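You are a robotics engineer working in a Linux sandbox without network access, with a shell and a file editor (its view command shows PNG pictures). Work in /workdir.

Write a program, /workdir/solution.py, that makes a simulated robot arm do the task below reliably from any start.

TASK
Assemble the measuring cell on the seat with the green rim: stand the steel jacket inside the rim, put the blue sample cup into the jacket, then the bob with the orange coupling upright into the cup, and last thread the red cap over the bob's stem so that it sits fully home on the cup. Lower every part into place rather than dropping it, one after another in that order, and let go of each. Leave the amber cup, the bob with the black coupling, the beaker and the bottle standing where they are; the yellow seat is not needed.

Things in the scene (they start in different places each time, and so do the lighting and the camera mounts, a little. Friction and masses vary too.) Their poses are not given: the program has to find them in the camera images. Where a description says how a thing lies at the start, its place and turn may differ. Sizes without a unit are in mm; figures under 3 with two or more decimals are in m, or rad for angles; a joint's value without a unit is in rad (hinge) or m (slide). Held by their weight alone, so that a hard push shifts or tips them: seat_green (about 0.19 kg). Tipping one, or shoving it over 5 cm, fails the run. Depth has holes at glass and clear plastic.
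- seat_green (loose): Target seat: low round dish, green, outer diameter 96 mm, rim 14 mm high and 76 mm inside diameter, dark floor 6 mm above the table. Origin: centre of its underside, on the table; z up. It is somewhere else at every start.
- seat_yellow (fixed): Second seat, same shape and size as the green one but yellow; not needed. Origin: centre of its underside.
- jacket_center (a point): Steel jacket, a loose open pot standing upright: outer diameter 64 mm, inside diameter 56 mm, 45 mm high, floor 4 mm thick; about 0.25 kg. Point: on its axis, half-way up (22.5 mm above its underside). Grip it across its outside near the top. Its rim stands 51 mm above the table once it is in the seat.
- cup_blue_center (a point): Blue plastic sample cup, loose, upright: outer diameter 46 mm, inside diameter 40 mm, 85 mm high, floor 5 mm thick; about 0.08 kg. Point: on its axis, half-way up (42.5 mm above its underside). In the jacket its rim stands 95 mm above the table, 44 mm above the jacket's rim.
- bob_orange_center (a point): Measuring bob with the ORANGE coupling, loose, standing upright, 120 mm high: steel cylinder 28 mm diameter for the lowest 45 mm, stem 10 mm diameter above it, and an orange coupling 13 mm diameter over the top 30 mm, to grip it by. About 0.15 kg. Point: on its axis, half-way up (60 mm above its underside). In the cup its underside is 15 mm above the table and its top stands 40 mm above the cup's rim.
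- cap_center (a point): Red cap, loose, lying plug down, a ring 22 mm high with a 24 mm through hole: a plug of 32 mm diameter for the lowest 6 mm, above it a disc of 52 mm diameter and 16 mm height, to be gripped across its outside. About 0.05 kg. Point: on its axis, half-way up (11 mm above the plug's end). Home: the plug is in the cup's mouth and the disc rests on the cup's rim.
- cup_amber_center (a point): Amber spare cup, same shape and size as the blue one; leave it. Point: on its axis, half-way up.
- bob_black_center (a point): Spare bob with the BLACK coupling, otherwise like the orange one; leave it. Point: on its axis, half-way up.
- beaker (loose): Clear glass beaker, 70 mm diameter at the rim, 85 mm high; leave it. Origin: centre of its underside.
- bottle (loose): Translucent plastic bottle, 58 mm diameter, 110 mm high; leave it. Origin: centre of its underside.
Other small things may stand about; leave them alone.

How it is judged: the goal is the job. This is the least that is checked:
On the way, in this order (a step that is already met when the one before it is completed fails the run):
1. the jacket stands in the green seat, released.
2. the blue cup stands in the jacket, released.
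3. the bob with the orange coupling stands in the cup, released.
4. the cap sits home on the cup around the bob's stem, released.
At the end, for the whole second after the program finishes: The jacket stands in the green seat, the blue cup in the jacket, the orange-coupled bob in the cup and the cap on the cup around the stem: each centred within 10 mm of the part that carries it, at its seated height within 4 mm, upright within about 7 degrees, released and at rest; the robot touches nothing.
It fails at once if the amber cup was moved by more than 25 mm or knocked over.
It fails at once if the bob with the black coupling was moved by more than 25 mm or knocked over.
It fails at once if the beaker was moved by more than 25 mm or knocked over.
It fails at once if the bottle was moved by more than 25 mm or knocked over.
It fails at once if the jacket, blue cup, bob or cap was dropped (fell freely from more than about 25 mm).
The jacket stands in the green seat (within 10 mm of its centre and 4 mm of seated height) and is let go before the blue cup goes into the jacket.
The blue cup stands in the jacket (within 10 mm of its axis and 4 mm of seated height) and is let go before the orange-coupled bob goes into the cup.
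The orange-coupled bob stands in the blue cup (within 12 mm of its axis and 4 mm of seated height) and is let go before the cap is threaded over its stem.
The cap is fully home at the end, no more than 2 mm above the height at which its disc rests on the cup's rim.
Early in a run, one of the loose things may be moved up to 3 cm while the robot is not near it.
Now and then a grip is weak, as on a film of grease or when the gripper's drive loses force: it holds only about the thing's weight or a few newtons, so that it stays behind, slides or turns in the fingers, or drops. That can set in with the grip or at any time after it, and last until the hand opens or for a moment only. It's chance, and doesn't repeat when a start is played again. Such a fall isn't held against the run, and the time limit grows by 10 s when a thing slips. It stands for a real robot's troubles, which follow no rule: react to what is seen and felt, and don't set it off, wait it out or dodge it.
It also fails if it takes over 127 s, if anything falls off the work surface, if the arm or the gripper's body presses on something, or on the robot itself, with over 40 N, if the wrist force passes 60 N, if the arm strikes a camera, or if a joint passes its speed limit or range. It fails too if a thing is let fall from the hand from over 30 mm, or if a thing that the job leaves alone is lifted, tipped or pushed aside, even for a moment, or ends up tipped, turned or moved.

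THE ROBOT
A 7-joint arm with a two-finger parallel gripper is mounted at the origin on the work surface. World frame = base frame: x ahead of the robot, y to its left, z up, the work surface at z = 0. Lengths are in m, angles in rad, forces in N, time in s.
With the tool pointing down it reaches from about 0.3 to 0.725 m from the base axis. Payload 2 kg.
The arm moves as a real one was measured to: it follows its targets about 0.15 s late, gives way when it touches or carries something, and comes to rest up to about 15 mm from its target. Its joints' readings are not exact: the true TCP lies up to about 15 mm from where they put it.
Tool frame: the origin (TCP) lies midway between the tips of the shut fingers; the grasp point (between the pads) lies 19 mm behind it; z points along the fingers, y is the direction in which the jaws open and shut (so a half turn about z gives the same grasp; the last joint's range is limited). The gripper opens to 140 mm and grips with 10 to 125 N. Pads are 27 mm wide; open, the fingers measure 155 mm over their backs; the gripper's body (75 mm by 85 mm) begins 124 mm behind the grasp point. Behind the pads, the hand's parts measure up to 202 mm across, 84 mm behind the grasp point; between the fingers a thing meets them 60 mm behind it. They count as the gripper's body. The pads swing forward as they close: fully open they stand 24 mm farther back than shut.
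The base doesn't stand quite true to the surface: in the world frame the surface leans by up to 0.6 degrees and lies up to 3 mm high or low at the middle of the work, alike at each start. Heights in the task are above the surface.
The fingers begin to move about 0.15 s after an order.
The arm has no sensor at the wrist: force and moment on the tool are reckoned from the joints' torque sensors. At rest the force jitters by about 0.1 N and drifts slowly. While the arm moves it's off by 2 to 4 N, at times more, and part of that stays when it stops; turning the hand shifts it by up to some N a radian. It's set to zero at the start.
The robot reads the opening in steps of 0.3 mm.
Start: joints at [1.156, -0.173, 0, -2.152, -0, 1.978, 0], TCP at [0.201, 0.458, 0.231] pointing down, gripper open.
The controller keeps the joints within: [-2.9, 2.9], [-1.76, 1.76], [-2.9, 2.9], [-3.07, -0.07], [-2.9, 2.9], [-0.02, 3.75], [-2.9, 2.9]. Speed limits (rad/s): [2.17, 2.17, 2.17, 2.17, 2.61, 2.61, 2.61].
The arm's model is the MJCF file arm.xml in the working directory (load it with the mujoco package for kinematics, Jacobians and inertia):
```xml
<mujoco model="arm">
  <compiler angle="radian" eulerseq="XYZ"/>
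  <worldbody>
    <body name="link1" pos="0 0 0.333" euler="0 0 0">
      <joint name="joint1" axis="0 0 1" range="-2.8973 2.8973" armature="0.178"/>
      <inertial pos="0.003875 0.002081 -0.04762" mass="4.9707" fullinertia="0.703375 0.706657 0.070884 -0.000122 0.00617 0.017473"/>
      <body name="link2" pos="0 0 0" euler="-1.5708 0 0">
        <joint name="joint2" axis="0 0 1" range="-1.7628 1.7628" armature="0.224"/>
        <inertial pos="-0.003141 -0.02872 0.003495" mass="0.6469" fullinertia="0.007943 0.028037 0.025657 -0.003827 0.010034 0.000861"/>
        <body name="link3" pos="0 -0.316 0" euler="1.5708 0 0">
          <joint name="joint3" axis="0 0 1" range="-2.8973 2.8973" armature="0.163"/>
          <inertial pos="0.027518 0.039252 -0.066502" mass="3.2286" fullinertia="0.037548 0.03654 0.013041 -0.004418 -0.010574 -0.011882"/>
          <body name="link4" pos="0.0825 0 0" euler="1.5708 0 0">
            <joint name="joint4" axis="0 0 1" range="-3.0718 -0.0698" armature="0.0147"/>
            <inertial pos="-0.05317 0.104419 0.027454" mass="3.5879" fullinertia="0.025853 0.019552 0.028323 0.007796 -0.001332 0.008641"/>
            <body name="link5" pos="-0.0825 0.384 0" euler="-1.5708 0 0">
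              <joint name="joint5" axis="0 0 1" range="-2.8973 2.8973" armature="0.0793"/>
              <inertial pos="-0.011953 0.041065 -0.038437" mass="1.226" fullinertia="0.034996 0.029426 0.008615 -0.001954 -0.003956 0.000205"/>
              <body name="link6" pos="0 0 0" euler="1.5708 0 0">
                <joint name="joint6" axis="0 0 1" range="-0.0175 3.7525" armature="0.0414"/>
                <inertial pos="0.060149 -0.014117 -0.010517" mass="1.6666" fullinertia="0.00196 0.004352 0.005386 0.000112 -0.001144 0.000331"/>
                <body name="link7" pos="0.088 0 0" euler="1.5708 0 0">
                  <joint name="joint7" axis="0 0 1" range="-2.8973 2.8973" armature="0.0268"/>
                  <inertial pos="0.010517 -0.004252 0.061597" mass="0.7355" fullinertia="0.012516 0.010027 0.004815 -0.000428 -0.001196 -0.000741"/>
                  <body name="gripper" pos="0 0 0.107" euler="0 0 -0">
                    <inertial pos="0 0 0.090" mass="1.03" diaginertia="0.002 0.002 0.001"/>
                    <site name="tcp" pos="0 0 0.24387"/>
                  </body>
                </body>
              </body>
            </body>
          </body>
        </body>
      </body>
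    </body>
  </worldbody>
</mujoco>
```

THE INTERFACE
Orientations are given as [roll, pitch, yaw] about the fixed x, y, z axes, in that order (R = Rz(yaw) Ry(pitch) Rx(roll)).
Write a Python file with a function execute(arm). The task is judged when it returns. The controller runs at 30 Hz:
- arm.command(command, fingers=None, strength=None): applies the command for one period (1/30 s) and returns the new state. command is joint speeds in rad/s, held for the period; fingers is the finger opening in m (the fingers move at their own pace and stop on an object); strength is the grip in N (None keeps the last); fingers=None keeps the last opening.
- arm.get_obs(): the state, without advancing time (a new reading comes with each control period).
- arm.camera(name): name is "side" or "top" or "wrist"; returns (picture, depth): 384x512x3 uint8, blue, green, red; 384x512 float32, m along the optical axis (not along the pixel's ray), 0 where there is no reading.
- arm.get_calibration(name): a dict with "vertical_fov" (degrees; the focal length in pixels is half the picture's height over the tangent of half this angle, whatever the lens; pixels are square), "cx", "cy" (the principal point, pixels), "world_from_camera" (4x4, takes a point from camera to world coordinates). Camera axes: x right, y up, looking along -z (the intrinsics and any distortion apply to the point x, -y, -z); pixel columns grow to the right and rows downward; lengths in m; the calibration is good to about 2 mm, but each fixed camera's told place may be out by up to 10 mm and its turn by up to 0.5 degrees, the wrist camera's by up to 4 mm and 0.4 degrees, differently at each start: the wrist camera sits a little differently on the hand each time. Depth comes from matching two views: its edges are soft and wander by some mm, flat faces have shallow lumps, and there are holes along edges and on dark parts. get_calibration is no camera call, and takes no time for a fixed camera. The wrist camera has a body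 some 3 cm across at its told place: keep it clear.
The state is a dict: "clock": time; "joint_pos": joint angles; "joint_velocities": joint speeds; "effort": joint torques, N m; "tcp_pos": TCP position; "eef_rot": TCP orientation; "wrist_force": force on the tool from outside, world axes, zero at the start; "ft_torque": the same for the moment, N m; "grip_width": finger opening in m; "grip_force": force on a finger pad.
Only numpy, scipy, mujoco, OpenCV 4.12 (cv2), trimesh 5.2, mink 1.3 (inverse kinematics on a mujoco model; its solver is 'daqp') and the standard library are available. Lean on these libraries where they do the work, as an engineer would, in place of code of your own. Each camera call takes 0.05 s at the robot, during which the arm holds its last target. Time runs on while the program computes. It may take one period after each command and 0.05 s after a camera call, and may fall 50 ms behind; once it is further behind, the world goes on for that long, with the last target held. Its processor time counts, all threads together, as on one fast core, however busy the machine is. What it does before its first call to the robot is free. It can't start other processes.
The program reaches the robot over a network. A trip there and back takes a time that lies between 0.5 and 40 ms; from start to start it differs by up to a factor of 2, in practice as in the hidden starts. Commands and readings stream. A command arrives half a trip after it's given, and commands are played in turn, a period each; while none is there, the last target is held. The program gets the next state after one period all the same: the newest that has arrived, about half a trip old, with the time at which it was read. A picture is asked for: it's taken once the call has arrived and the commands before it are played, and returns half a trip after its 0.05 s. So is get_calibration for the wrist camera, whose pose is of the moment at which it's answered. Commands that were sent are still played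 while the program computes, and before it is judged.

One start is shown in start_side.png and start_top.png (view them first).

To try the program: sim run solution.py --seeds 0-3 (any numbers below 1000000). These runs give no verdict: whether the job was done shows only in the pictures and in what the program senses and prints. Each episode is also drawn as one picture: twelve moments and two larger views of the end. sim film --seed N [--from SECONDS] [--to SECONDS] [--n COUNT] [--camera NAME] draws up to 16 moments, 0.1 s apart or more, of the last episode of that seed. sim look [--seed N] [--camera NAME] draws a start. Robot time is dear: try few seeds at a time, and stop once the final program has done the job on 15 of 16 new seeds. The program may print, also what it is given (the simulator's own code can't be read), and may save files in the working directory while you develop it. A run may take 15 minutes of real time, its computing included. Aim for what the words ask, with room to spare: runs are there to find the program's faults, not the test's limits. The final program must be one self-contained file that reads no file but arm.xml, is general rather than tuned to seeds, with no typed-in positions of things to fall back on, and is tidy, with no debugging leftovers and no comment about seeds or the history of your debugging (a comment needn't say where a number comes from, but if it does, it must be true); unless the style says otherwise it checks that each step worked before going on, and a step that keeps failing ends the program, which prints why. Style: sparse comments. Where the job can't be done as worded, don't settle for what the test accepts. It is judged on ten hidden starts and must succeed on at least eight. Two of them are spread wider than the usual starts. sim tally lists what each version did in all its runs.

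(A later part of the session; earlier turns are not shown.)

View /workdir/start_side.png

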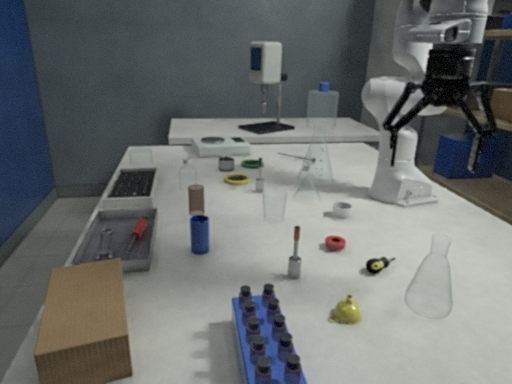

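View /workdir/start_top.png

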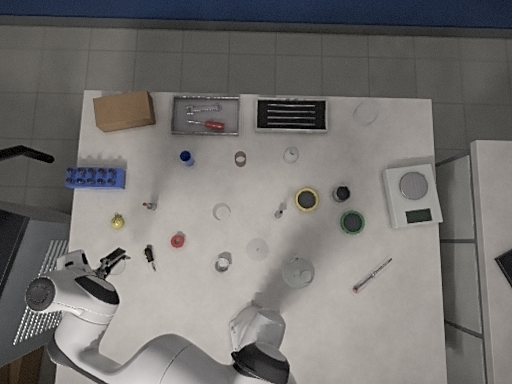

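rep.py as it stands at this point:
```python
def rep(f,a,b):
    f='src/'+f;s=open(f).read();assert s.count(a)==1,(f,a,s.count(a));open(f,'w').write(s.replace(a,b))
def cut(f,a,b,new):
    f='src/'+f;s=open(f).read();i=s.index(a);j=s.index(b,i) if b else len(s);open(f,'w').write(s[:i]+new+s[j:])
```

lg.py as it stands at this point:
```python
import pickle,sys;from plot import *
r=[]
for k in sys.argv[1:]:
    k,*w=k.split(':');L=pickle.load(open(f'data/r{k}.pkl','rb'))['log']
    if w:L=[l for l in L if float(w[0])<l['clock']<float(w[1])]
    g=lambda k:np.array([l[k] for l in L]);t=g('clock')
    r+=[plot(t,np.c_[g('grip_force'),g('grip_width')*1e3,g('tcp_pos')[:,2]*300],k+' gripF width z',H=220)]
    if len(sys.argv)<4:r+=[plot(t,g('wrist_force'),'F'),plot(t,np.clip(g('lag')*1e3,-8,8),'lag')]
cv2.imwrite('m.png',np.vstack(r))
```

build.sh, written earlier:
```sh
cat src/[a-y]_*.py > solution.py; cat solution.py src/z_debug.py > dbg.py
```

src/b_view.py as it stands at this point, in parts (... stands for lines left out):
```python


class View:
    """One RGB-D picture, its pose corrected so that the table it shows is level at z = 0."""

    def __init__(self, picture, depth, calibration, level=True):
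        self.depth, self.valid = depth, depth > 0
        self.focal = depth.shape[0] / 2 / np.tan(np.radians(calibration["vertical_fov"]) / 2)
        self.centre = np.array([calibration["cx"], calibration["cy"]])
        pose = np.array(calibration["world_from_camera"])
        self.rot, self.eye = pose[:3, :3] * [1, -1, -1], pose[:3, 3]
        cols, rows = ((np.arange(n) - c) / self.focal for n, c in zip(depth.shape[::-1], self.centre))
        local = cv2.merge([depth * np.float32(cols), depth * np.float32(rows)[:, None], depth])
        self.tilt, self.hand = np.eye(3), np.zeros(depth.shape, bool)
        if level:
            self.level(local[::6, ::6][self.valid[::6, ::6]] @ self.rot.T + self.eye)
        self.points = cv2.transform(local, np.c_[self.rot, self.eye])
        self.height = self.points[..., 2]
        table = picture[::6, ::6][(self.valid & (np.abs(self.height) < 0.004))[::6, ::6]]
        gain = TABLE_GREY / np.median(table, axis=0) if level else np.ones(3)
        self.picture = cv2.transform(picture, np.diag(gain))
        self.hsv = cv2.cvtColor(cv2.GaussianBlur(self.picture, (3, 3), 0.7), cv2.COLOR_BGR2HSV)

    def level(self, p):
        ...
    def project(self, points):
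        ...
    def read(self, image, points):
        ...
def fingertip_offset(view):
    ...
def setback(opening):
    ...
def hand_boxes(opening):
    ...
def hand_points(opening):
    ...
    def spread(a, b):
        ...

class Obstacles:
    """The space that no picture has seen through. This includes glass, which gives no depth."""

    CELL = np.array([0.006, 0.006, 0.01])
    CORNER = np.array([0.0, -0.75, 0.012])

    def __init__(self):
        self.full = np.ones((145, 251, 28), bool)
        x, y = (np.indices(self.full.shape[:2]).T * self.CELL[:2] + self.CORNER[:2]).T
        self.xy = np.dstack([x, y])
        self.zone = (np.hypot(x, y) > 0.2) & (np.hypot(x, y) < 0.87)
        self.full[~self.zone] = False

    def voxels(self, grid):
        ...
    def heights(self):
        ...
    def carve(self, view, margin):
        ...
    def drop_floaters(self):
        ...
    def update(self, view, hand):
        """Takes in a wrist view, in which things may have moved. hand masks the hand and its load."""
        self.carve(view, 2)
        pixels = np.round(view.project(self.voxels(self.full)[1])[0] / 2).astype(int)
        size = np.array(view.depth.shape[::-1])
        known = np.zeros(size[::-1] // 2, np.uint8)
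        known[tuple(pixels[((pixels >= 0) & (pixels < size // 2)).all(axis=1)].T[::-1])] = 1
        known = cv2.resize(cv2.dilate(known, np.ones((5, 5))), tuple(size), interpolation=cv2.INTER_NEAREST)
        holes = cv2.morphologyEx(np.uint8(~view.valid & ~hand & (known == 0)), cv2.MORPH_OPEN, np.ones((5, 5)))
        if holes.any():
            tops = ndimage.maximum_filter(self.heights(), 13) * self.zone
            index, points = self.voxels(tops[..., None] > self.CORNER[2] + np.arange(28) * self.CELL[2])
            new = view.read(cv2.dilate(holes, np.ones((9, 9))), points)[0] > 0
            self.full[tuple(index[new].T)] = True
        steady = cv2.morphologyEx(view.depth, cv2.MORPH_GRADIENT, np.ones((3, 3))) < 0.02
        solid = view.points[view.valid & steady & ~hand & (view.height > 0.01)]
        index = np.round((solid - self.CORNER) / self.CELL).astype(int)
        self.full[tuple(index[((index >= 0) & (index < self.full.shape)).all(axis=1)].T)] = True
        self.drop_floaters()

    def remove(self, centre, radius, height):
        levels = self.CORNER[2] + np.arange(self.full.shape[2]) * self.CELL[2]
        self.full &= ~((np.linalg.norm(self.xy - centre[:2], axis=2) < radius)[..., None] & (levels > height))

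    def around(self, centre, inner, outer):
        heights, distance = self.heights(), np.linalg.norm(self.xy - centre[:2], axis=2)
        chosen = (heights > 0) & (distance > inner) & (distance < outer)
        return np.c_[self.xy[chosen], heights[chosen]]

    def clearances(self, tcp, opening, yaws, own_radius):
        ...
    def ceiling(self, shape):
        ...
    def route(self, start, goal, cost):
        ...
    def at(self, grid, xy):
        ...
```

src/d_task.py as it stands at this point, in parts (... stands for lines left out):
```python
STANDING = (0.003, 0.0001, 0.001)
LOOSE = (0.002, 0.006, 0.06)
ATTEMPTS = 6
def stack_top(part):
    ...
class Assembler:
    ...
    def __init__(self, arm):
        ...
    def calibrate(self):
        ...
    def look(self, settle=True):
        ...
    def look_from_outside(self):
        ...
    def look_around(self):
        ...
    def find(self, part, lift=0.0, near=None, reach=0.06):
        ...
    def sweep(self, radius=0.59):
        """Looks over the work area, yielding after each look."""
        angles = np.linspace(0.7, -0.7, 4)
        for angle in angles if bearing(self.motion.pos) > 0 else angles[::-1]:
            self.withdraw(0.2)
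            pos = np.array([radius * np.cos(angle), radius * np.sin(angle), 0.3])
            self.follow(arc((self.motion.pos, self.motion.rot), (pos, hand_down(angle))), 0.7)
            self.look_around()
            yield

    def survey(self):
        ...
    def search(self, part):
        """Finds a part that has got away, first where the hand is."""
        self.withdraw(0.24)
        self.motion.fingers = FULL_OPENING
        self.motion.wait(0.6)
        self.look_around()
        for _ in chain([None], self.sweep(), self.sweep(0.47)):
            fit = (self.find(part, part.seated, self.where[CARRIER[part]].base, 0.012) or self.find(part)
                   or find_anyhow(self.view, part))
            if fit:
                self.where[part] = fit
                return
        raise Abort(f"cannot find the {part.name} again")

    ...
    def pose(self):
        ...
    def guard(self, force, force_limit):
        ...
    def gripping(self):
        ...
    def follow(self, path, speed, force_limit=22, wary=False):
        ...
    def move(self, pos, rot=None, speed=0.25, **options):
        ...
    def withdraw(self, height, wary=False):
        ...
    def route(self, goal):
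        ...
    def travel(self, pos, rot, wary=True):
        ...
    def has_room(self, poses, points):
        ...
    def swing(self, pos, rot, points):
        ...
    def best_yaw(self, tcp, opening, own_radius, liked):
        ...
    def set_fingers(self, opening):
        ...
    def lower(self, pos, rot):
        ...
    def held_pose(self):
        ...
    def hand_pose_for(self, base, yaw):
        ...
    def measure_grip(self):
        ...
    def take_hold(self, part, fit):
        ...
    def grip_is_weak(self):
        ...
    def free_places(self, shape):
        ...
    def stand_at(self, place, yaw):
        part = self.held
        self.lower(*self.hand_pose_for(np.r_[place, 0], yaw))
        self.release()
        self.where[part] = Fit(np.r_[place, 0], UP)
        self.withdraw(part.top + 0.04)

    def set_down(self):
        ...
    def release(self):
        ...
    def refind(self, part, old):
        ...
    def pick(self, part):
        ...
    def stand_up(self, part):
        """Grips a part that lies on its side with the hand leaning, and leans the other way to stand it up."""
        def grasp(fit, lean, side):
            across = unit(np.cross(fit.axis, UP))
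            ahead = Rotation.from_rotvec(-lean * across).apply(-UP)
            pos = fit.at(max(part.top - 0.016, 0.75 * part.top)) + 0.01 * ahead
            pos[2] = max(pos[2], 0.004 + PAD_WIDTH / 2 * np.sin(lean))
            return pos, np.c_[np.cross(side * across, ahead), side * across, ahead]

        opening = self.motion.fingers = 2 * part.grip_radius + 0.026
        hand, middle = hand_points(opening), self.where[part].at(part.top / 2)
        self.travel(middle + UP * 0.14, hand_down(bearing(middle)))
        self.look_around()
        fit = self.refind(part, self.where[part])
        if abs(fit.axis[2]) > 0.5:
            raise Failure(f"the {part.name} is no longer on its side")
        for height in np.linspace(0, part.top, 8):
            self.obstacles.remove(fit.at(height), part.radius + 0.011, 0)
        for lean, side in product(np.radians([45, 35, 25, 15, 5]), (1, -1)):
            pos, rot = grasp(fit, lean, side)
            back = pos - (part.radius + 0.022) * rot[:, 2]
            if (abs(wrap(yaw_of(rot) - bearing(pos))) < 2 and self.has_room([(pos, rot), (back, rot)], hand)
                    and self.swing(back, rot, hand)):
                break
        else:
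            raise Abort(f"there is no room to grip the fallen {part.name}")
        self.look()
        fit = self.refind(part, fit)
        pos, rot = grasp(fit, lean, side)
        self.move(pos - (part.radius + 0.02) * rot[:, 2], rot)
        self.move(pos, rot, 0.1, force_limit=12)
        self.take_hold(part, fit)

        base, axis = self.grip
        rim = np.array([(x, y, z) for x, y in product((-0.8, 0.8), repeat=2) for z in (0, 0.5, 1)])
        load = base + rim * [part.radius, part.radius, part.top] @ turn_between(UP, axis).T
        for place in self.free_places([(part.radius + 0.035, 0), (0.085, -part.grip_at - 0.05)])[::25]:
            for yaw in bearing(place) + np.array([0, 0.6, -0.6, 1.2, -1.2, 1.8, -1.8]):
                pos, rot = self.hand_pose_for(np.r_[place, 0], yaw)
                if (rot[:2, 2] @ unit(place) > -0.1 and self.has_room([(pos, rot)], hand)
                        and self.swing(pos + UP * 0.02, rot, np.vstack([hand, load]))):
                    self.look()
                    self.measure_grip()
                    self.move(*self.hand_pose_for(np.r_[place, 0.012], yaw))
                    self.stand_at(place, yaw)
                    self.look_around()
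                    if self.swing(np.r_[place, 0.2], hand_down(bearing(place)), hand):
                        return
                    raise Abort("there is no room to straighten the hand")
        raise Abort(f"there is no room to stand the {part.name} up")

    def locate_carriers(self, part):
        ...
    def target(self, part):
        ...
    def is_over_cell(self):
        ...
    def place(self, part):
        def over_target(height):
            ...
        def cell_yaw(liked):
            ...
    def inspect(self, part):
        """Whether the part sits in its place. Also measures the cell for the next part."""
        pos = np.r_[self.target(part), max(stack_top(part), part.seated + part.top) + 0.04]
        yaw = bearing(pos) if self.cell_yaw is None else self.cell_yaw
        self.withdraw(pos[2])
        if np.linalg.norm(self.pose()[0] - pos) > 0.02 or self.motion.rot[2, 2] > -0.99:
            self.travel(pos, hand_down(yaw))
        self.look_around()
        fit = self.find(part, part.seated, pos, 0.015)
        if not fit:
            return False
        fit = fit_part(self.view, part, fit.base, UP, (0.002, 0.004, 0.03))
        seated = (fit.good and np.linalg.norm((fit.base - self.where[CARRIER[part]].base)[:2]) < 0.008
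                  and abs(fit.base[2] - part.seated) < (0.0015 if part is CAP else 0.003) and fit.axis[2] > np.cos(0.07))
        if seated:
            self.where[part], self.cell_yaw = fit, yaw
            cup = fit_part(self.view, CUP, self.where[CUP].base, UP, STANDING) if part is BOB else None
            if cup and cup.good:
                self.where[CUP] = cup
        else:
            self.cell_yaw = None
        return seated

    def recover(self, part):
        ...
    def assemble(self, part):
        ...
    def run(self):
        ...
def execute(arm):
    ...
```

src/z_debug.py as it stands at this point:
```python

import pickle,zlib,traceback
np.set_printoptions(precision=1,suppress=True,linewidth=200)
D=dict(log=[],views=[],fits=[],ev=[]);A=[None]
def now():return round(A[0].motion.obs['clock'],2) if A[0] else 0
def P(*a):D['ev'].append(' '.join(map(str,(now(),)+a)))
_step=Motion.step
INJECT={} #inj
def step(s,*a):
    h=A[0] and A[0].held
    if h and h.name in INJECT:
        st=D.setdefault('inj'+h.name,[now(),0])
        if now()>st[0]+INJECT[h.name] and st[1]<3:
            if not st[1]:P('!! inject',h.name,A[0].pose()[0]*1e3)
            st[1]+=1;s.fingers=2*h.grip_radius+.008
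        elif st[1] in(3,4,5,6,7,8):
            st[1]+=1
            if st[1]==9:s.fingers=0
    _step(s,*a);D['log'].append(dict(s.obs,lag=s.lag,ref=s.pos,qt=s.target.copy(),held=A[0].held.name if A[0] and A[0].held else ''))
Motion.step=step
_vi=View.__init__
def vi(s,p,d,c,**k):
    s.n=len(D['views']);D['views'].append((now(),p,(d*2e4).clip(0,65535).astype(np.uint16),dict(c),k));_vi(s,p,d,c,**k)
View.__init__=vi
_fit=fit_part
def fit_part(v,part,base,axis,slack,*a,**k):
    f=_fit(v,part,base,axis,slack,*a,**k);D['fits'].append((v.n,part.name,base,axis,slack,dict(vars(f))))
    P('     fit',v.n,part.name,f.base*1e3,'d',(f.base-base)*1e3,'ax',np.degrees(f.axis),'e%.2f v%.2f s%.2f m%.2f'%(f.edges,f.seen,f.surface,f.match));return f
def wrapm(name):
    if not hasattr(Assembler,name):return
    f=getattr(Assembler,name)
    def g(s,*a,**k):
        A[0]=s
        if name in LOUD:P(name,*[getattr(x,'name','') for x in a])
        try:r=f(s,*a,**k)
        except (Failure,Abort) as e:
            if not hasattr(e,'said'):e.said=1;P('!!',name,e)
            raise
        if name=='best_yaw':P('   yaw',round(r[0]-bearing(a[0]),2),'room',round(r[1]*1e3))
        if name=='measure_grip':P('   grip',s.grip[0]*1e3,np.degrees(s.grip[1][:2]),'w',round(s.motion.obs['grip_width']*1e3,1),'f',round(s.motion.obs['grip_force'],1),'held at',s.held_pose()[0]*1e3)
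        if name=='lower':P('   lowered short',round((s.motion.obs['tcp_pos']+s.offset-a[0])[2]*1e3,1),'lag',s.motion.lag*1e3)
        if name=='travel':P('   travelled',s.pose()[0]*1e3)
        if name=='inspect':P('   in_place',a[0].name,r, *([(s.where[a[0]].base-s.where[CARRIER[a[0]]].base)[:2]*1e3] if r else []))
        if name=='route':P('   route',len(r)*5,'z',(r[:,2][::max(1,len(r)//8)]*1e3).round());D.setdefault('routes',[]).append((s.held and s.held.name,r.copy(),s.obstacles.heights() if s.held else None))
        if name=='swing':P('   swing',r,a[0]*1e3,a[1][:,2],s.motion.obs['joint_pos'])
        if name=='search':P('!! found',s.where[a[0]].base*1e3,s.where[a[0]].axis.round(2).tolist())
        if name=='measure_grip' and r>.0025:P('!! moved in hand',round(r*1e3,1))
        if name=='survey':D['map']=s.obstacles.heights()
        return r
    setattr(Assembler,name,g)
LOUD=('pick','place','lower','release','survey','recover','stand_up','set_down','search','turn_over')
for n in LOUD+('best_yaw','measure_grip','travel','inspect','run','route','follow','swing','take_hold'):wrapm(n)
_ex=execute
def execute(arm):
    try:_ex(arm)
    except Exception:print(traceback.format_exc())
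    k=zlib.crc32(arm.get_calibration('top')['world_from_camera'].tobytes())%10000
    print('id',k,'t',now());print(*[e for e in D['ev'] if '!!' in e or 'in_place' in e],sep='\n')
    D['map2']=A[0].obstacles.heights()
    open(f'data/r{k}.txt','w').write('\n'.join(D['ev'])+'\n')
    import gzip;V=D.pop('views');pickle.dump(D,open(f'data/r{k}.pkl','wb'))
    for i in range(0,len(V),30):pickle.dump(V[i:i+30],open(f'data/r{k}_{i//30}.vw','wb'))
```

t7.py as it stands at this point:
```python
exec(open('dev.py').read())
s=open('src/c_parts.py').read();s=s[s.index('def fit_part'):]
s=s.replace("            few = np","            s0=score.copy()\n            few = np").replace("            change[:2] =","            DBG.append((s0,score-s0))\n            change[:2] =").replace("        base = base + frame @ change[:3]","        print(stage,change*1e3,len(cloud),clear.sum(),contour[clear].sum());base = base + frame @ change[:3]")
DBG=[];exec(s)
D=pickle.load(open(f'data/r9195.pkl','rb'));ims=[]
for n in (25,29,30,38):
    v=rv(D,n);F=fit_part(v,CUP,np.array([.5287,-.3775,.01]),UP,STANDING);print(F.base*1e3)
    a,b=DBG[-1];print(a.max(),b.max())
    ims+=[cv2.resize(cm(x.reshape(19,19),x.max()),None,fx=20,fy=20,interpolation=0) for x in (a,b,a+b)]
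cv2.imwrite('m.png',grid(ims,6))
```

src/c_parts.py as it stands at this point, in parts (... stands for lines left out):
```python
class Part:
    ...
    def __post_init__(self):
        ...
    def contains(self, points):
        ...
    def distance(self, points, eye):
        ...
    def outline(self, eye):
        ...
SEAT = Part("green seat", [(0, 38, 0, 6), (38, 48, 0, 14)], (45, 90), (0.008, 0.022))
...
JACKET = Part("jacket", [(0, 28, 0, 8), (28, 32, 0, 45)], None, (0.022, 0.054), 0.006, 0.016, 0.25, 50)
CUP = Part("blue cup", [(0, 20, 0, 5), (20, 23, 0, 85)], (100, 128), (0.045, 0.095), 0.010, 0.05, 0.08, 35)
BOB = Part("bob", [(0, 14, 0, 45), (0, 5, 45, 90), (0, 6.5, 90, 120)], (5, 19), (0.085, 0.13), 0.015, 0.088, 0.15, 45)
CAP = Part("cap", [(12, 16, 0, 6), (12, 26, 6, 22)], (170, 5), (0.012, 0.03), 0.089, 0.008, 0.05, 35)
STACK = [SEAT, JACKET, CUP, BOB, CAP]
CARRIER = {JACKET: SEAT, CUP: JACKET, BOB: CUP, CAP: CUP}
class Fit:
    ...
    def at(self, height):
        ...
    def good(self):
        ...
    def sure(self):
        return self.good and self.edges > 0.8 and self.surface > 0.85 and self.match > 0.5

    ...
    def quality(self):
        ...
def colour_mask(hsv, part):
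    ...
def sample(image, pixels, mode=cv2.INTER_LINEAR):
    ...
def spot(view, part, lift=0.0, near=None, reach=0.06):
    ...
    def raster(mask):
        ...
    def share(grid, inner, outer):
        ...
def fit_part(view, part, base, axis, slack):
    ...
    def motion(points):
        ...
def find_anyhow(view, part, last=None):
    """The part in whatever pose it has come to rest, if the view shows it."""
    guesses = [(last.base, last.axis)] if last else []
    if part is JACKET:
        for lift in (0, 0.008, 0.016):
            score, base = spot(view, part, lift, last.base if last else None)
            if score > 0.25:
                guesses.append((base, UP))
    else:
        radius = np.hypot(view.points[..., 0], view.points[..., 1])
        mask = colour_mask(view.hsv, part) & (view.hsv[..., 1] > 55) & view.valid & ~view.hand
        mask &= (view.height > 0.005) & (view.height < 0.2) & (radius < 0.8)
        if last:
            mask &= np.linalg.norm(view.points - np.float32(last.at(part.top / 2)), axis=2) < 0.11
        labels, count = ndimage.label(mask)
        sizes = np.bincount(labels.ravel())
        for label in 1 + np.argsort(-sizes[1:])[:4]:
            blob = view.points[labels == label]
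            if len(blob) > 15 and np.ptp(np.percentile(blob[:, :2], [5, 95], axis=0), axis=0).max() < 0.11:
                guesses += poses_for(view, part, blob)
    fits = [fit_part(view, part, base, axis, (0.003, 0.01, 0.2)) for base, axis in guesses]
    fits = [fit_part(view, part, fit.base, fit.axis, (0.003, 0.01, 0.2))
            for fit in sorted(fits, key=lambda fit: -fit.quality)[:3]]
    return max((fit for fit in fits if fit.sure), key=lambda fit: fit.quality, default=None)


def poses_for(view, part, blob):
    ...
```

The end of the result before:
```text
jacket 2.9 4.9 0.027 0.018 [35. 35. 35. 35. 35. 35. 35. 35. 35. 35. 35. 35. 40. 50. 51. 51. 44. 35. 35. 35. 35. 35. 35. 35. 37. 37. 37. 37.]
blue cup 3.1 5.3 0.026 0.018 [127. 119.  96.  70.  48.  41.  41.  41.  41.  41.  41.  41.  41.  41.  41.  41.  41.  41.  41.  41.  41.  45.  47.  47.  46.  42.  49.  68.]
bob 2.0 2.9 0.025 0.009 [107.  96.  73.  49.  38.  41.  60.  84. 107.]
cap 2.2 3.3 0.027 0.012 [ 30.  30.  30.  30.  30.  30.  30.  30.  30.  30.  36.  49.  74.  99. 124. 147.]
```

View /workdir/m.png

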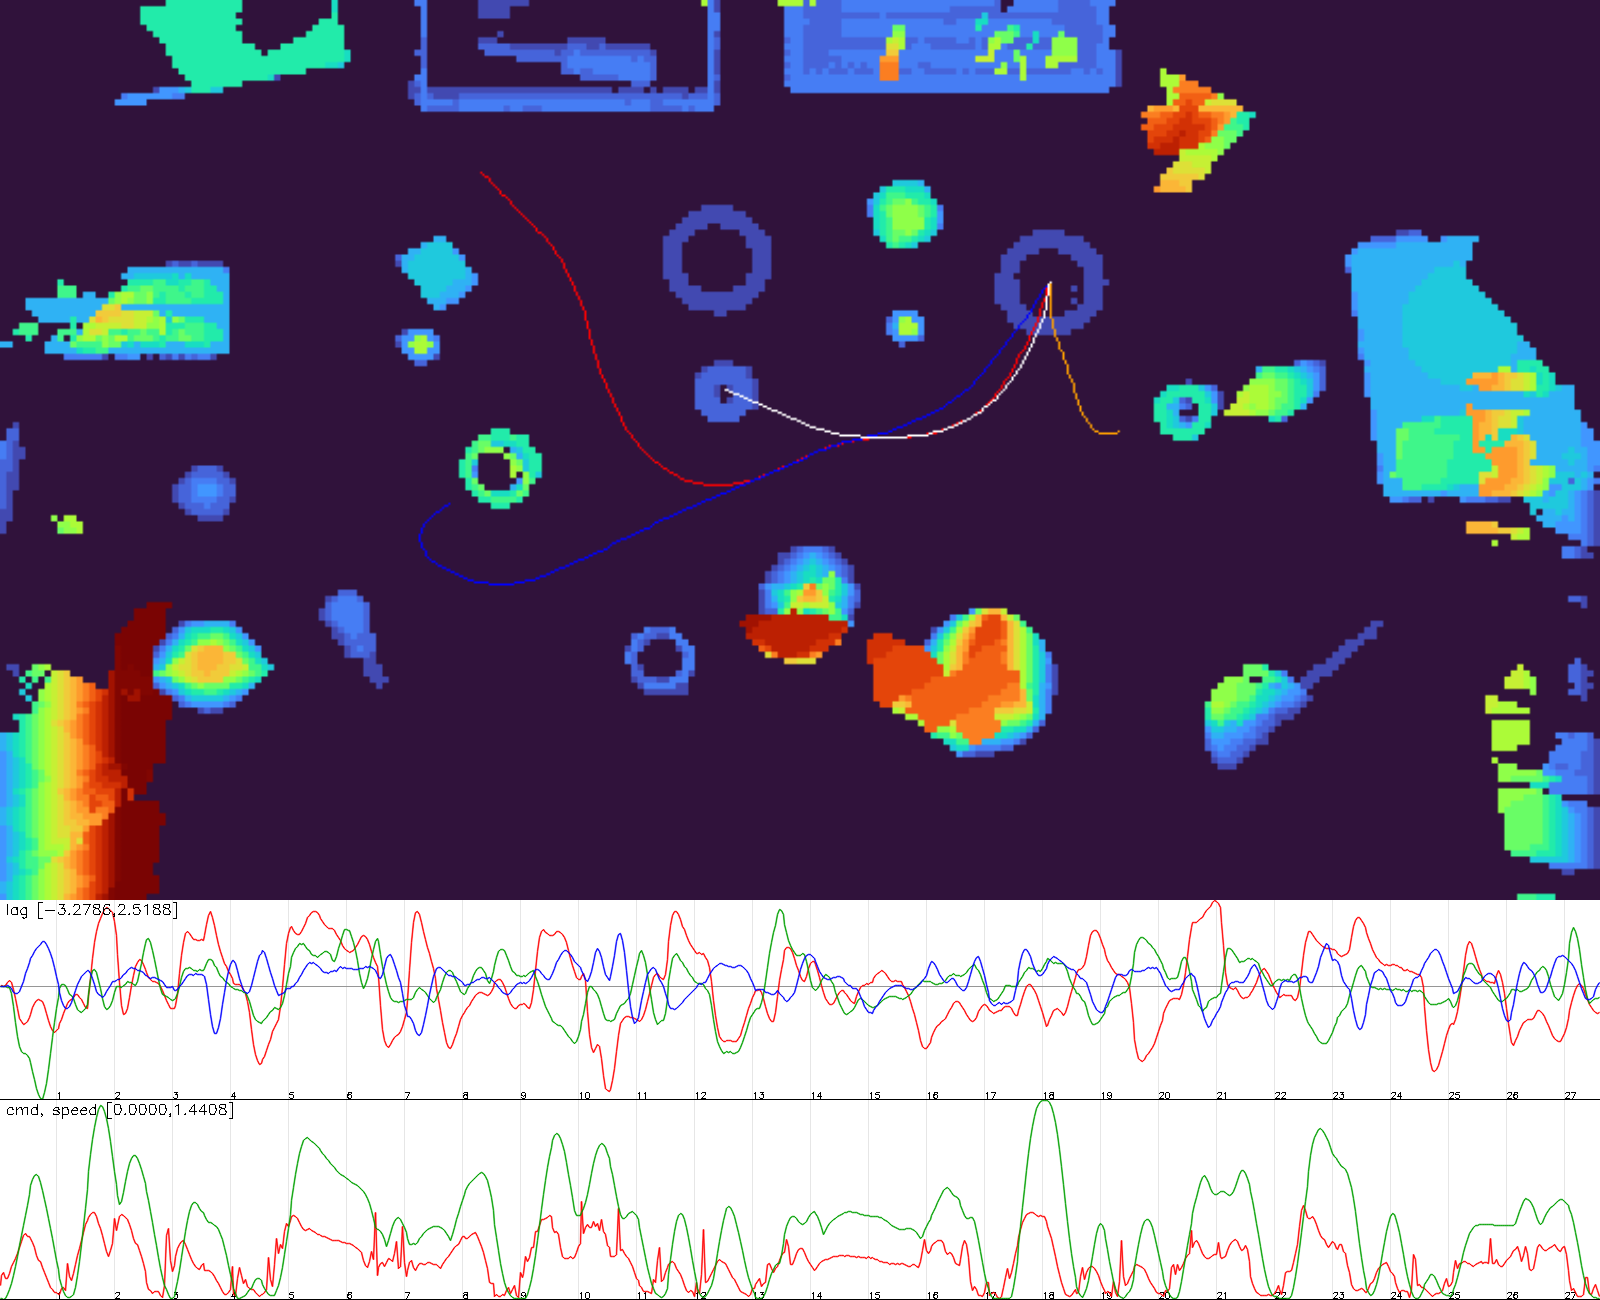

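```bash
cd /workdir; python - <<'E'
from rep import *
f='b_view.py'
cut(f,"    def remove(","    def around(",'''    def column(self, centre, radius, bottom, top):
        inside = np.linalg.norm(self.xy - centre[:2], axis=2) < radius
        return inside[..., None] & (self.LEVELS > bottom) & (self.LEVELS < top)

    def add(self, part, base):
        for _, radius, _, top in part.rings:
            self.full |= self.column(base, radius + 0.002, 0, base[2] + top + 0.003)

    def remove(self, centre, radius, above):
        self.full &= ~self.column(centre, radius, above, np.inf)

''')
rep(f,"0.012])\n\n    def __init__","0.012])\n    LEVELS = CORNER[2] + np.arange(28) * CELL[2]\n\n    def __init__")
rep(f,"(145, 251, 28)","(145, 251, len(self.LEVELS))")
rep(f,"self.CORNER[2] + np.arange(28) * self.CELL[2])","self.LEVELS)")
f='d_task.py'
rep(f,"        self.where[part] = Fit(np.r_[place, 0], UP)\n","        self.where[part] = Fit(np.r_[place, 0], UP)\n        self.obstacles.add(part, self.where[part].base)\n")
rep(f,"            cup = fit_part(","            self.obstacles.add(part, fit.base)\n            cup = fit_part(")
f='z_debug.py'
cut(f,"        st=D.setdefault","            if not st[1]","""        st=D.setdefault('inj'+h.name,[now(),0]);p=A[0].pose()[0];d=np.linalg.norm(p[:2]-A[0].target(h))
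        if (st[1] or (d<INJECT[h.name] if INJECT[h.name]<1 else now()>st[0]+INJECT[h.name])) and st[1]<3:
""")
E
sh build.sh; sed "s/INJECT={} #inj/INJECT={'jacket':2.6,'blue cup':.085,'bob':.075}/" dbg.py > inj.py; sim run inj.py --seeds 7-9
```

```text
seed 7: ran (68.4 s, 3.61 s of it while the program computed)
  peaks (forces smoothed over 0.04 s; joint_speed as a share of its limit): {'wrist_N': 3.98, 'joint_speed': 0.57}
  printed:
    Trying again: the grip on the jacket gave way.
    Trying again: the grip on the blue cup gave way.
    Trying again: the hand cannot reach there.
    Trying again: the hand cannot reach there.
    Trying again: the hand cannot reach there.
    Trying again: the hand cannot reach there.
    Trying again: the hand cannot reach there.
    Stopped: the blue cup could not be put in place in 6 attempts.
    id 4624 t 67.0
    14.07 !! inject jacket [514.7 112.3  61.3]
    14.47 !! follow the grip on the jacket gave way
    16.7 !! found [535.6  76.2   7.1] [0.23, 0.03, 0.97]
    29.76    in_place jacket True [-0.4 -0. ]
    37.12 !! inject blue cup [ 512.9 -259.1  124.7]
    37.52 !! follow the grip on the blue cup gave way
    39.56 !! found [ 503.  -263.2   22.8] [-0.91, -0.41, -0.01]
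    43.28 !! follow the hand cannot reach there
    48.73 !! follow the hand cannot reach there
    54.19 !! follow the hand cannot reach there
    60.12 !! follow the hand cannot reach there
    66.49 !! follow the hand cannot reach there
    67.0 !! run the blue cup could not be put in place in 6 attempts
seed 8: ran (67.22 s, 3.25 s of it while the program computed)
  peaks (forces smoothed over 0.04 s; joint_speed as a share of its limit): {'wrist_N': 4.72, 'joint_speed': 0.57}
  printed:
    Trying again: the grip on the jacket gave way.
    Trying again: the grip on the blue cup gave way.
    Trying again: the hand cannot reach there.
    Trying again: the hand cannot reach there.
    Trying again: the hand cannot reach there.
    Trying again: the hand cannot reach there.
    Trying again: the hand cannot reach there.
    Stopped: the blue cup could not be put in place in 6 attempts.
    id 8260 t 65.84
    13.32 !! inject jacket [579.2  68.1  75.9]
    13.72 !! follow the grip on the jacket gave way
    15.92 !! found [560.5 110.7   0. ] [0.0, -0.0, 1.0]
    27.78    in_place jacket True [-0.6 -0.1]
    34.15 !! inject blue cup [464.5 237.  125. ]
    34.55 !! follow the grip on the blue cup gave way
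    36.58 !! found [453.8 236.6  22.5] [-0.94, 0.33, -0.01]
    41.08 !! follow the hand cannot reach there
    47.14 !! follow the hand cannot reach there
    52.42 !! follow the hand cannot reach there
    58.48 !! follow the hand cannot reach there
    65.33 !! follow the hand cannot reach there
    65.84 !! run the blue cup could not be put in place in 6 attempts
seed 9: ran (115.89 s, 5.12 s of it while the program computed)
  peaks (forces smoothed over 0.04 s; joint_speed as a share of its limit): {'wrist_N': 5.25, 'joint_speed': 0.57}
  printed:
    Trying again: the grip on the jacket gave way.
    Trying again: the grip on the jacket gave way.
    Trying again: the grip on the blue cup gave way.
    Trying again: the grip on the bob gave way.
    Trying again: the bob is not where it was seen.
    Trying again: the bob is not where it was seen.
    Trying again: the bob is not where it was seen.
    Trying again: the bob is not where it was seen.
    Trying again: the bob is not where it was seen.
    Stopped: the bob could not be put in place in 6 attempts.
    id 6706 t 114.42
    14.15 !! inject jacket [574.6 124.1 127.9]
    14.55 !! follow the grip on the jacket gave way
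    16.58 !! found [562.   91.4   0. ] [0.0, -0.0, 1.0]
    22.15 !! follow the grip on the jacket gave way
    24.32 !! found [572.5  81.   -0. ] [-0.0, 0.0, 1.0]
    36.77    in_place jacket True [-0.3  0.4]
    43.27 !! inject blue cup [ 508.6 -272.5  123.6]
    43.67 !! follow the grip on the blue cup gave way
    45.71 !! found [ 498.9 -292.2   22.4] [-0.0, -1.0, -0.01]
    74.12    in_place blue cup True [-0.3  1.4]
    82.53 !! inject bob [ 522.9 -120.9  205.6]
    82.92 !! follow the grip on the bob gave way
    84.59 !! found [ 512.9 -129.4   13.6] [0.37, 0.93, 0.0]
    88.16 !! stand_up the bob is not where it was seen
    90.53 !! found [ 512.5 -126.3   13.3] [0.35, 0.94, 0.0]
    94.62 !! stand_up the bob is not where it was seen
    96.97 !! found [ 511.8 -126.2   13.2] [0.36, 0.93, 0.0]
    101.03 !! stand_up the bob is not where it was seen
    103.38 !! found [ 512.1 -126.2   13.3] [0.36, 0.93, 0.0]
    107.45 !! stand_up the bob is not where it was seen
    109.82 !! found [ 512.1 -126.1   13.1] [0.36, 0.93, 0.01]
    113.9 !! stand_up the bob is not where it was seen
    114.42 !! run the bob could not be put in place in 6 attempts
seed 7 drawn, picture: /workdir/pics/film_25_7.png
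seed 8 drawn, picture: /workdir/pics/film_25_8.png
seed 9 drawn, picture: /workdir/pics/film_25_9.png
3 run
```

```bash
cd /workdir; sed -n '/stand_up/,$p' data/r4624.txt | grep -v " fit " | head -22;  sed -n '/stand_up/,$p' data/r8260.txt | grep -v " fit " | head -12; sed -n '/^45.71/,/^74.12/p' data/r6706.txt | grep -v " fit " ; sed -n '/^84.59 stand/,/^88.16 !!/p' data/r6706.txt; sim film --seed 9 --from 47 --to 62 --n 16
```

```text
39.56 stand_up blue cup
39.56    route 130 z [241. 240. 237. 233. 228. 223. 219. 214. 209.]
40.65    travelled [ 464.4 -280.9  207.6]
43.15    swing True [ 510.7 -260.1   47.1] [-0.6 -0.3 -0.7] [-0.2  0.9  0.  -1.1 -0.5  1.4 -0.5]
43.28 !! follow the hand cannot reach there
43.28 recover blue cup
43.8 stand_up blue cup
43.8    route 65 z [151. 152. 154. 155. 157. 158. 159. 160. 161. 162. 162. 162. 162.]
46.07    travelled [ 468.4 -282.5  162.3]
48.59    swing True [ 511.2 -260.4   47.1] [-0.6 -0.3 -0.7] [-0.2  0.9  0.  -1.1 -0.5  1.4 -0.5]
48.73 !! follow the hand cannot reach there
48.73 recover blue cup
49.23 stand_up blue cup
49.23    route 65 z [151. 152. 153. 155. 156. 158. 159. 160. 161. 161. 162. 162. 162.]
51.5    travelled [ 468.3 -282.6  162.2]
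54.06    swing True [ 511.2 -260.4   47.2] [-0.6 -0.3 -0.7] [-0.2  0.9  0.  -1.1 -0.5  1.4 -0.5]
54.19 !! follow the hand cannot reach there
54.19 recover blue cup
54.7 stand_up blue cup
54.7    route 65 z [150. 152. 153. 155. 156. 158. 159. 160. 161. 161. 162. 162. 162.]
56.97    travelled [ 468.2 -282.6  162.2]
59.98    swing True [ 422.5 -301.4   50.6] [ 0.5  0.2 -0.8] [-0.9  0.1 -0.  -2.5  1.   2.5 -2.2]
36.58 stand_up blue cup
36.58    route 130 z [239. 238. 235. 231. 226. 222. 217. 213. 208.]
37.69    travelled [413.7 250.8 206.4]
40.95    swing True [365.1 267.7  46.7] [ 0.7 -0.2 -0.7] [ 1.1 -0.   0.  -2.7 -1.3  2.3  2.5]
41.08 !! follow the hand cannot reach there
41.08 recover blue cup
41.62 stand_up blue cup
41.62    route 65 z [152. 153. 154. 156. 157. 158. 160. 160. 161. 162. 162. 162. 162.]
44.52    travelled [410.5 254.4 162.4]
47.01    swing True [462.2 234.7  47. ] [-0.7  0.2 -0.7] [ 0.2  0.8  0.  -1.4  0.4  1.5  0.4]
47.14 !! follow the hand cannot reach there
47.14 recover blue cup
45.71 !! found [ 498.9 -292.2   22.4] [-0.0, -1.0, -0.01]
45.71 stand_up blue cup
45.71    route 140 z [242. 241. 238. 233. 229. 224. 219. 214. 210. 205.]
46.76    travelled [ 498.7 -334.7  205. ]
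49.17    swing True [ 497.6 -381.8   50.6] [ 0.   0.6 -0.8] [-0.9  0.9 -0.  -1.1  0.4  1.5  0.6]
51.92    grip [-56.6  -0.4  30.1] [47.1  0.5] w 44.8 f 35.4 held at [ 496.8 -294.8   33.8]
56.8    swing True [ 504.2 -355.8   83.7] [ 0.7  0.4 -0.6] [-1.   0.4 -0.  -2.1  1.1  2.  -2.4]
56.93    grip [-56.6  -0.4  30. ] [47.1  0.3] w 44.8 f 35.4 held at [ 493.7 -363.2   20.2]
57.42 lower  
58.92    lowered short -0.6 lag [-0.7  0.5 -3. ]
58.92 release
63.05    swing True [ 498. -360.  200.] [ 0.  0. -1.] [-0.6  0.2  0.  -1.8 -0.   2.   0. ]
63.05 pick blue cup
63.05    yaw -0.0 room 78
63.05    route 15 z [200. 200. 200.]
63.28    travelled [ 498. -360.  200.]
63.42    yaw -0.01 room 75
66.6    grip [ 0.8  0.  50. ] [-0.3  0. ] w 45.1 f 34.8 held at [ 503.4 -360.3   11.2]
66.6 place blue cup
66.6    yaw 0.0 room 42
66.6    route 200 z [ 91.  91.  91.  95. 111. 125. 127. 132.]
68.7    travelled [ 531.6 -201.9  135.9]
68.83    grip [ 0.9  0.  49.9] [-0.4  0. ] w 45.1 f 34.8 held at [ 532.  -202.1   86.7]
68.83    yaw -0.0 room 41
68.83    route 55 z [136. 136. 136. 135. 134. 132. 131. 130. 128. 128. 127.]
69.62    travelled [ 498.1 -188.4  126.9]
70.18    grip [ 0.8  0.1 50. ] [-0.3 -0. ] w 45.1 f 34.8 held at [ 497.5 -188.7   69.6]
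70.8 lower  
72.9    lowered short -0.8 lag [-0.4 -0.7 -2.8]
72.9    grip [ 0.7 -0.  50.1] [-0.1  0.1] w 45.1 f 35.1 held at [ 499.3 -188.1    9.3]
72.9 release
84.59 stand_up bob
84.59    route 115 z [235. 235. 234. 231. 229. 225. 222. 219. 216. 213. 210. 207.]
85.62    travelled [534.8 -73.6 206.5]
85.75      fit 45 bob [ 513.8 -129.    13.5] d [ 1.   0.4 -0.1] ax [20.5 53.5  0. ] e0.87 v1.00 s1.00 m0.87
85.75      fit 45 bob [ 514.  -129.    13.5] d [-5.2 -0.7 -1.1] ax [20.1 53.6  0. ] e0.88 v1.00 s1.00 m0.83
85.75      fit 45 bob [ 512.4 -128.2   13. ] d [ 6.6 -2.4 -1.6] ax [24.5 51.8  1.4] e0.79 v1.00 s0.96 m0.62
85.75      fit 45 bob [ 492.  -116.    16.2] d [ 7.9 -2.9  1.6] ax [37.  43.7 -1.2] e0.64 v0.99 s0.90 m0.30
85.75      fit 45 bob [ 535.  -132.6   17.1] d [-7.4 -0.7  2.5] ax [ 4.6 57.1  0.7] e0.55 v0.97 s0.68 m0.28
85.75      fit 45 bob [627.2  32.1  19.4] d [ 2.6 -3.3  4.8] ax [-42.8 -38.   -2.7] e0.39 v0.93 s0.71 m0.35
85.75      fit 45 bob [ 513.9 -129.    13.5] d [ 0. -0. -0.] ax [20.5 53.5  0. ] e0.88 v1.00 s1.00 m0.86
85.75      fit 45 bob [ 513.9 -129.    13.5] d [-0.1  0.  -0. ] ax [20.5 53.5  0. ] e0.88 v1.00 s1.00 m0.86
85.75      fit 45 bob [ 513.  -128.5   13.1] d [ 0.6 -0.2  0.1] ax [23.1 52.4  1.2] e0.80 v1.00 s0.98 m0.67
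88.03    swing True [555.  -21.6  42.3] [-0.2 -0.4 -0.9] [ 0.2  0.4  0.  -1.9 -0.5  2.1 -0.8]
88.16      fit 46 bob [ 514.8 -127.    13.5] d [0.9 2.  0. ] ax [20.3 53.6  0.1] e0.80 v1.00 s1.00 m0.93
88.16      fit 46 bob [ 514.8 -127.1   13.5] d [-2.7  2.3 -1.1] ax [20.3 53.6  0.1] e0.80 v0.99 s1.00 m0.94
88.16      fit 46 bob [ 513.2 -125.9   12.9] d [ 5.1 -3.1 -1.6] ax [25.1 51.5  1.9] e0.61 v0.97 s0.95 m0.62
88.16      fit 46 bob [670.  -25.1  19.6] d [4.3 2.9 5.1] ax [-57.2   0.7  -2.3] e0.45 v0.49 s0.81 m0.30
88.16      fit 46 bob [ 536.9 -131.5   14.6] d [-7.8 -2.6  0. ] ax [ 4.2 57.1  0. ] e0.37 v0.99 s0.88 m0.34
88.16      fit 46 bob [664.  -14.5  18.6] d [ 2.  -5.7  4.1] ax [-56.3 -10.2  -2.2] e0.25 v0.39 s0.92 m0.25
88.16      fit 46 bob [ 514.8 -127.1   13.5] d [-0. -0.  0.] ax [20.3 53.6  0.1] e0.80 v1.00 s1.00 m0.93
88.16      fit 46 bob [ 514.8 -127.1   13.5] d [-0.  -0.1 -0. ] ax [20.3 53.6  0.1] e0.80 v1.00 s1.00 m0.93
88.16      fit 46 bob [ 513.7 -126.4   13.3] d [ 0.5 -0.5  0.4] ax [23.3 52.3  0.7] e0.57 v0.99 s0.94 m0.64
88.16 !! stand_up the bob is not where it was seen
picture: /workdir/pics/part_2_9.png
```

```bash
cd /workdir; python - <<'E'
from rep import *
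f='c_parts.py'
rep(f,"self.edges > 0.8 and","self.edges > 0.65 and")
rep(f,"    return max((fit for fit in fits if fit.sure), key=lambda fit: fit.quality, default=None)\n",'''    fit = max((fit for fit in fits if fit.sure), key=lambda fit: fit.quality, default=None)
    if fit and part is CUP and abs(fit.axis[2]) < 0.5 and is_reversed(view, fit, last):
        fit.base, fit.axis = fit.at(CUP.top), -fit.axis
    return fit


def is_reversed(view, fit, last):
    """Whether the fit of a lying cup has its mouth and its floor mixed up."""
    depth = cv2.medianBlur(view.depth, 5)
    for end, outward, mouth in ((fit.base, -fit.axis, False), (fit.at(CUP.top), fit.axis, True)):
        (seen,), (expected,) = view.read(depth, end[None])
        if unit(view.eye - end) @ outward > 0.15 and seen > expected - 0.01:
            return (seen > expected + 0.015) != mouth
    return bool(last) and fit.axis @ last.axis < 0
''')
f='d_task.py'
cut(f,"        opening = self.motion.fingers = 2 * part.grip_radius + 0.026\n        hand,","        self.look_around()\n        fit = self.refind(part, self.where[part])",'''        opening, fit = 2 * part.grip_radius + 0.026, self.where[part]
        hand, middle = hand_points(opening), fit.at(part.top / 2)
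        # Look from beyond one end, to tell the ends apart.
        eyes = [middle[:2] + side * 0.16 * fit.axis[:2] for side in (1, -1)]
        eye = min(eyes, key=lambda xy: abs(np.linalg.norm(xy) - 0.5))
        self.motion.fingers = FULL_OPENING
        self.travel(np.r_[unit(eye) * np.clip(np.linalg.norm(eye) + 0.074, 0.4, 0.69), 0.2], hand_down(bearing(eye)))
''')
rep(f,"        fit = self.refind(part, self.where[part])\n","        fit = self.refind(part, fit)\n        self.set_fingers(opening)\n")
E
sh build.sh; python lg.py 6706:19:24; python -c "
import pickle
for l in pickle.load(open('data/r6706.pkl','rb'))['log']:
    if 21.5<l['clock']<22.6:print(round(l['clock'],2),(l['tcp_pos']*1e3).round(),round(l['grip_width']*1e3,1),round(l['grip_force'],1))
"; grep route data/r6706.txt | head -6
```

View /workdir/pics/part_2_9.png

```text
21.52 [565.  86.  28.] 60.6 51.5
21.55 [565.  86.  30.] 60.6 51.5
21.58 [565.  86.  33.] 60.6 51.5
21.62 [565.  86.  36.] 60.6 51.5
21.65 [565.  86.  41.] 60.6 51.5
21.68 [565.  85.  47.] 60.6 51.5
21.72 [565.  85.  54.] 60.6 51.5
21.75 [565.  85.  62.] 60.6 51.5
21.78 [566.  85.  70.] 60.6 51.5
21.82 [566.  85.  79.] 60.6 51.5
21.85 [566.  85.  88.] 60.6 51.5
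21.88 [566.  85.  97.] 60.6 51.5
21.92 [566.  85. 106.] 61.5 27.5
21.95 [566.  85. 115.] 61.8 20.3
21.98 [566.  85. 122.] 61.8 18.1
22.02 [565.  85. 129.] 61.8 15.0
22.05 [565.  85. 134.] 61.8 11.3
22.08 [565.  85. 138.] 55.3 0.0
22.12 [565.  85. 142.] 42.0 0.0
22.15 [565.  85. 144.] 28.5 0.0
22.18 [565.  85. 146.] 14.9 0.0
22.22 [566.  85. 147.] 2.8 0.0
22.25 [566.  85. 147.] 0.3 0.0
22.28 [565.  85. 147.] 0.0 0.0
22.32 [565.  85. 146.] 2.3 0.0
22.35 [564.  85. 145.] 9.9 0.0
22.38 [564.  85. 144.] 18.3 0.0
22.42 [563.  85. 144.] 26.5 0.0
22.45 [563.  85. 143.] 35.0 0.0
22.48 [563.  85. 143.] 43.1 0.0
22.52 [563.  85. 143.] 51.6 0.0
22.55 [563.  85. 143.] 59.8 0.0
22.58 [563.  85. 143.] 68.2 0.0
6.27    route 755 z [294. 270. 241. 211. 182. 152. 137. 130. 101.]
12.22    route 635 z [ 51.  51.  84. 127. 127.  90.  51.  51.  92.]
16.58    route 50 z [239. 239. 238. 238. 238. 237. 236. 235. 234. 232.]
21.14    route 375 z [150. 136. 110.  79.  53.  51.  51.  63.  86.]
24.32    route 25 z [239. 239. 239. 239. 239.]
28.48    route 360 z [127. 124.  95.  66.  51.  51.  51.  74.]
```

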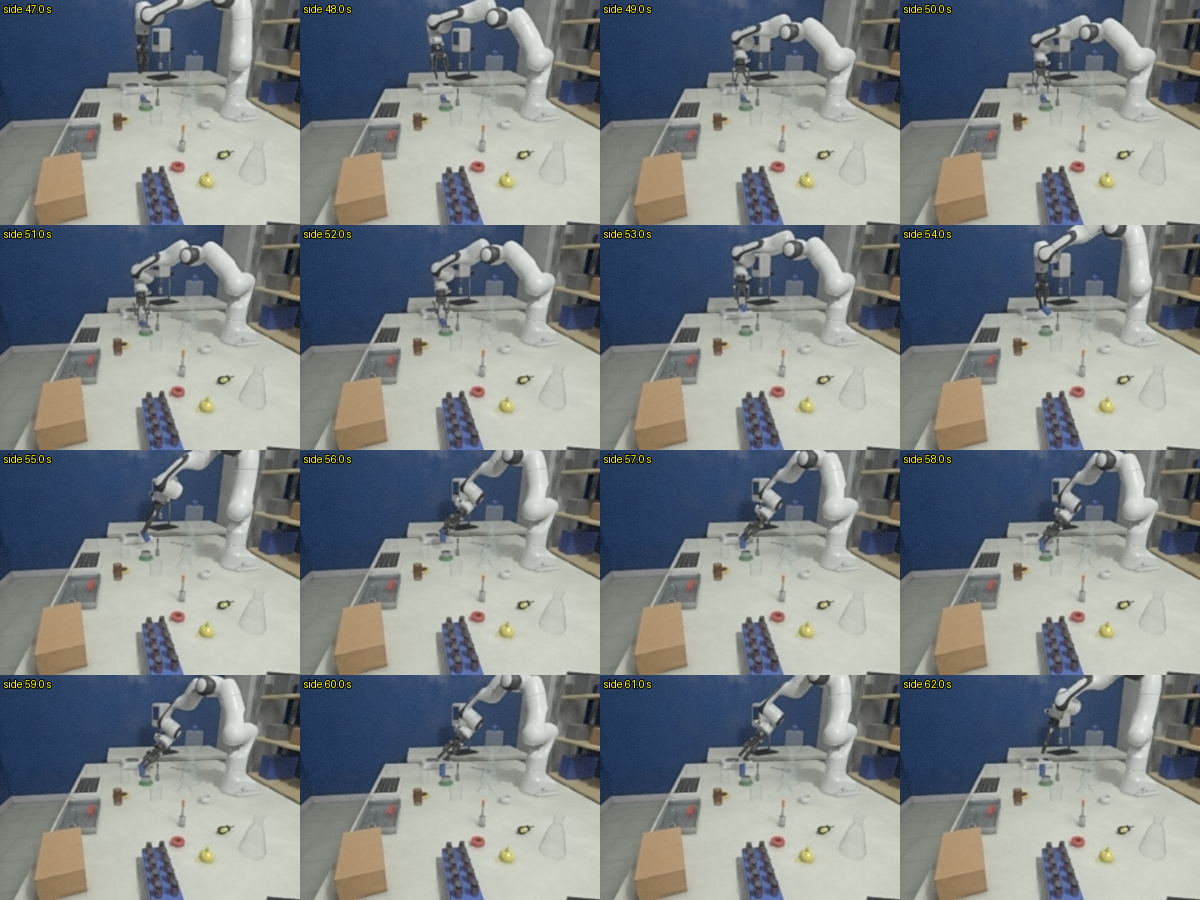

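```bash
cd /workdir; sed -i 's/s.fingers=2\*h.grip_radius+.008/s.fingers=2*h.grip_radius+.002/; s/in(3,4,5,6,7,8)/in(3,4,5,6)/; s/st\[1\]==9/st[1]==7/' src/z_debug.py; sh build.sh; sed "s/INJECT={} #inj/INJECT={'blue cup':2.4,'bob':2.3,'cap':2.4}/" dbg.py > inj.py; sim run inj.py --seeds 10-11;  sed "s/INJECT={} #inj/INJECT={'blue cup':.085,'bob':.075}/" dbg.py > inj.py; sim run inj.py --seeds 7-8
```

```text
seed 10: ran (87.48 s, 2.41 s of it while the program computed)
  peaks (forces smoothed over 0.04 s; joint_speed as a share of its limit): {'wrist_N': 4.96, 'joint_speed': 0.46}
  printed:
    Trying again: the grip on the blue cup gave way.
    Trying again: the grip on the bob gave way.
    Trying again: the grip on the bob gave way.
    Trying again: the grip on the cap gave way.
    The cell is assembled.
    id 6997 t 85.95
    19.18    in_place jacket True [ 0.2 -0. ]
    26.94 !! inject blue cup [ 461.3 -224.2   89.8]
    27.34 !! follow the grip on the blue cup gave way
    29.57 !! found [ 485.3 -191.2   -0. ] [0.0, -0.0, 1.0]
    43.9    in_place blue cup True [ 0.3 -0.2]
    48.27 !! follow the grip on the bob gave way
    48.41 !! moved in hand 4.7
    49.6 !! inject bob [495.7 435.5 142.8]
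    50.0 !! follow the grip on the bob gave way
    51.77 !! found [485.9 436.9  -0. ] [-0.0, -0.0, 1.0]
    63.34    in_place bob True [0.6 0. ]
    70.76 !! inject cap [605.9 194.   35.5]
    71.16 !! follow the grip on the cap gave way
    73.56 !! found [568.3 242.6  -0. ] [0.0, 0.0, 1.0]
    85.95    in_place cap True [ 0.  -0.2]
seed 11: ran (32.14 s, 1.42 s of it while the program computed)
  peaks (forces smoothed over 0.04 s; joint_speed as a share of its limit): {'wrist_N': 4.25, 'joint_speed': 0.52}
  printed:
    Trying again: the grip on the blue cup gave way.
    Stopped: there is no room to grip the fallen blue cup.
    id 8817 t 30.84
    20.02    in_place jacket True [-0.6 -0.4]
    26.45 !! inject blue cup [559.7  62.3  90.1]
    26.85 !! follow the grip on the blue cup gave way
    29.05 !! found [591.8 109.6  22. ] [0.85, 0.5, 0.17]
    30.84 !! stand_up there is no room to grip the fallen blue cup
seed 10 drawn, picture: /workdir/pics/film_27_10.png
seed 11 drawn, picture: /workdir/pics/film_27_11.png
2 run
seed 7: ran (42.67 s, 4.33 s of it while the program computed)
  peaks (forces smoothed over 0.04 s; joint_speed as a share of its limit): {'wrist_N': 3.51, 'joint_speed': 0.56}
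  printed:
    Trying again: the grip on the blue cup gave way.
    Stopped: there is no room to stand the blue cup up.
    id 4624 t 38.52
    21.16    in_place jacket True [-0.5  0. ]
    28.53 !! inject blue cup [ 512.8 -259.4  124.7]
    28.93 !! follow the grip on the blue cup gave way
    31.03 !! found [ 497.5 -254.4   22.7] [-0.99, -0.16, -0.01]
    38.52 !! stand_up there is no room to stand the blue cup up
seed 8: ran (100.96 s, 3.35 s of it while the program computed)
  peaks (forces smoothed over 0.04 s; joint_speed as a share of its limit): {'wrist_N': 5.82, 'joint_speed': 0.56}
  printed:
    Trying again: the grip on the blue cup gave way.
    Trying again: the grip on the blue cup gave way.
    Trying again: the grip on the bob gave way.
    The cell is assembled.
    id 8260 t 99.41
    19.28    in_place jacket True [-0.1 -0.2]
    25.67 !! follow the grip on the blue cup gave way
    25.9 !! moved in hand 3.3
    26.73 !! inject blue cup [474.4 243.8 129.6]
    27.13 !! follow the grip on the blue cup gave way
    28.07 !! moved in hand 29.0
    44.1    in_place blue cup True [ 0.1 -0.1]
    49.81 !! inject bob [493.8 256.7 200.5]
    50.21 !! follow the grip on the bob gave way
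    51.88 !! found [454.7 289.   13.6] [-0.74, 0.68, -0.0]
    65.65 !! moved in hand 20.2
    83.75    in_place bob True [0.2 0.5]
    99.41    in_place cap True [-0.5  0.2]
seed 7 drawn, picture: /workdir/pics/film_29_7.png
seed 8 drawn, picture: /workdir/pics/film_29_8.png
2 run
```

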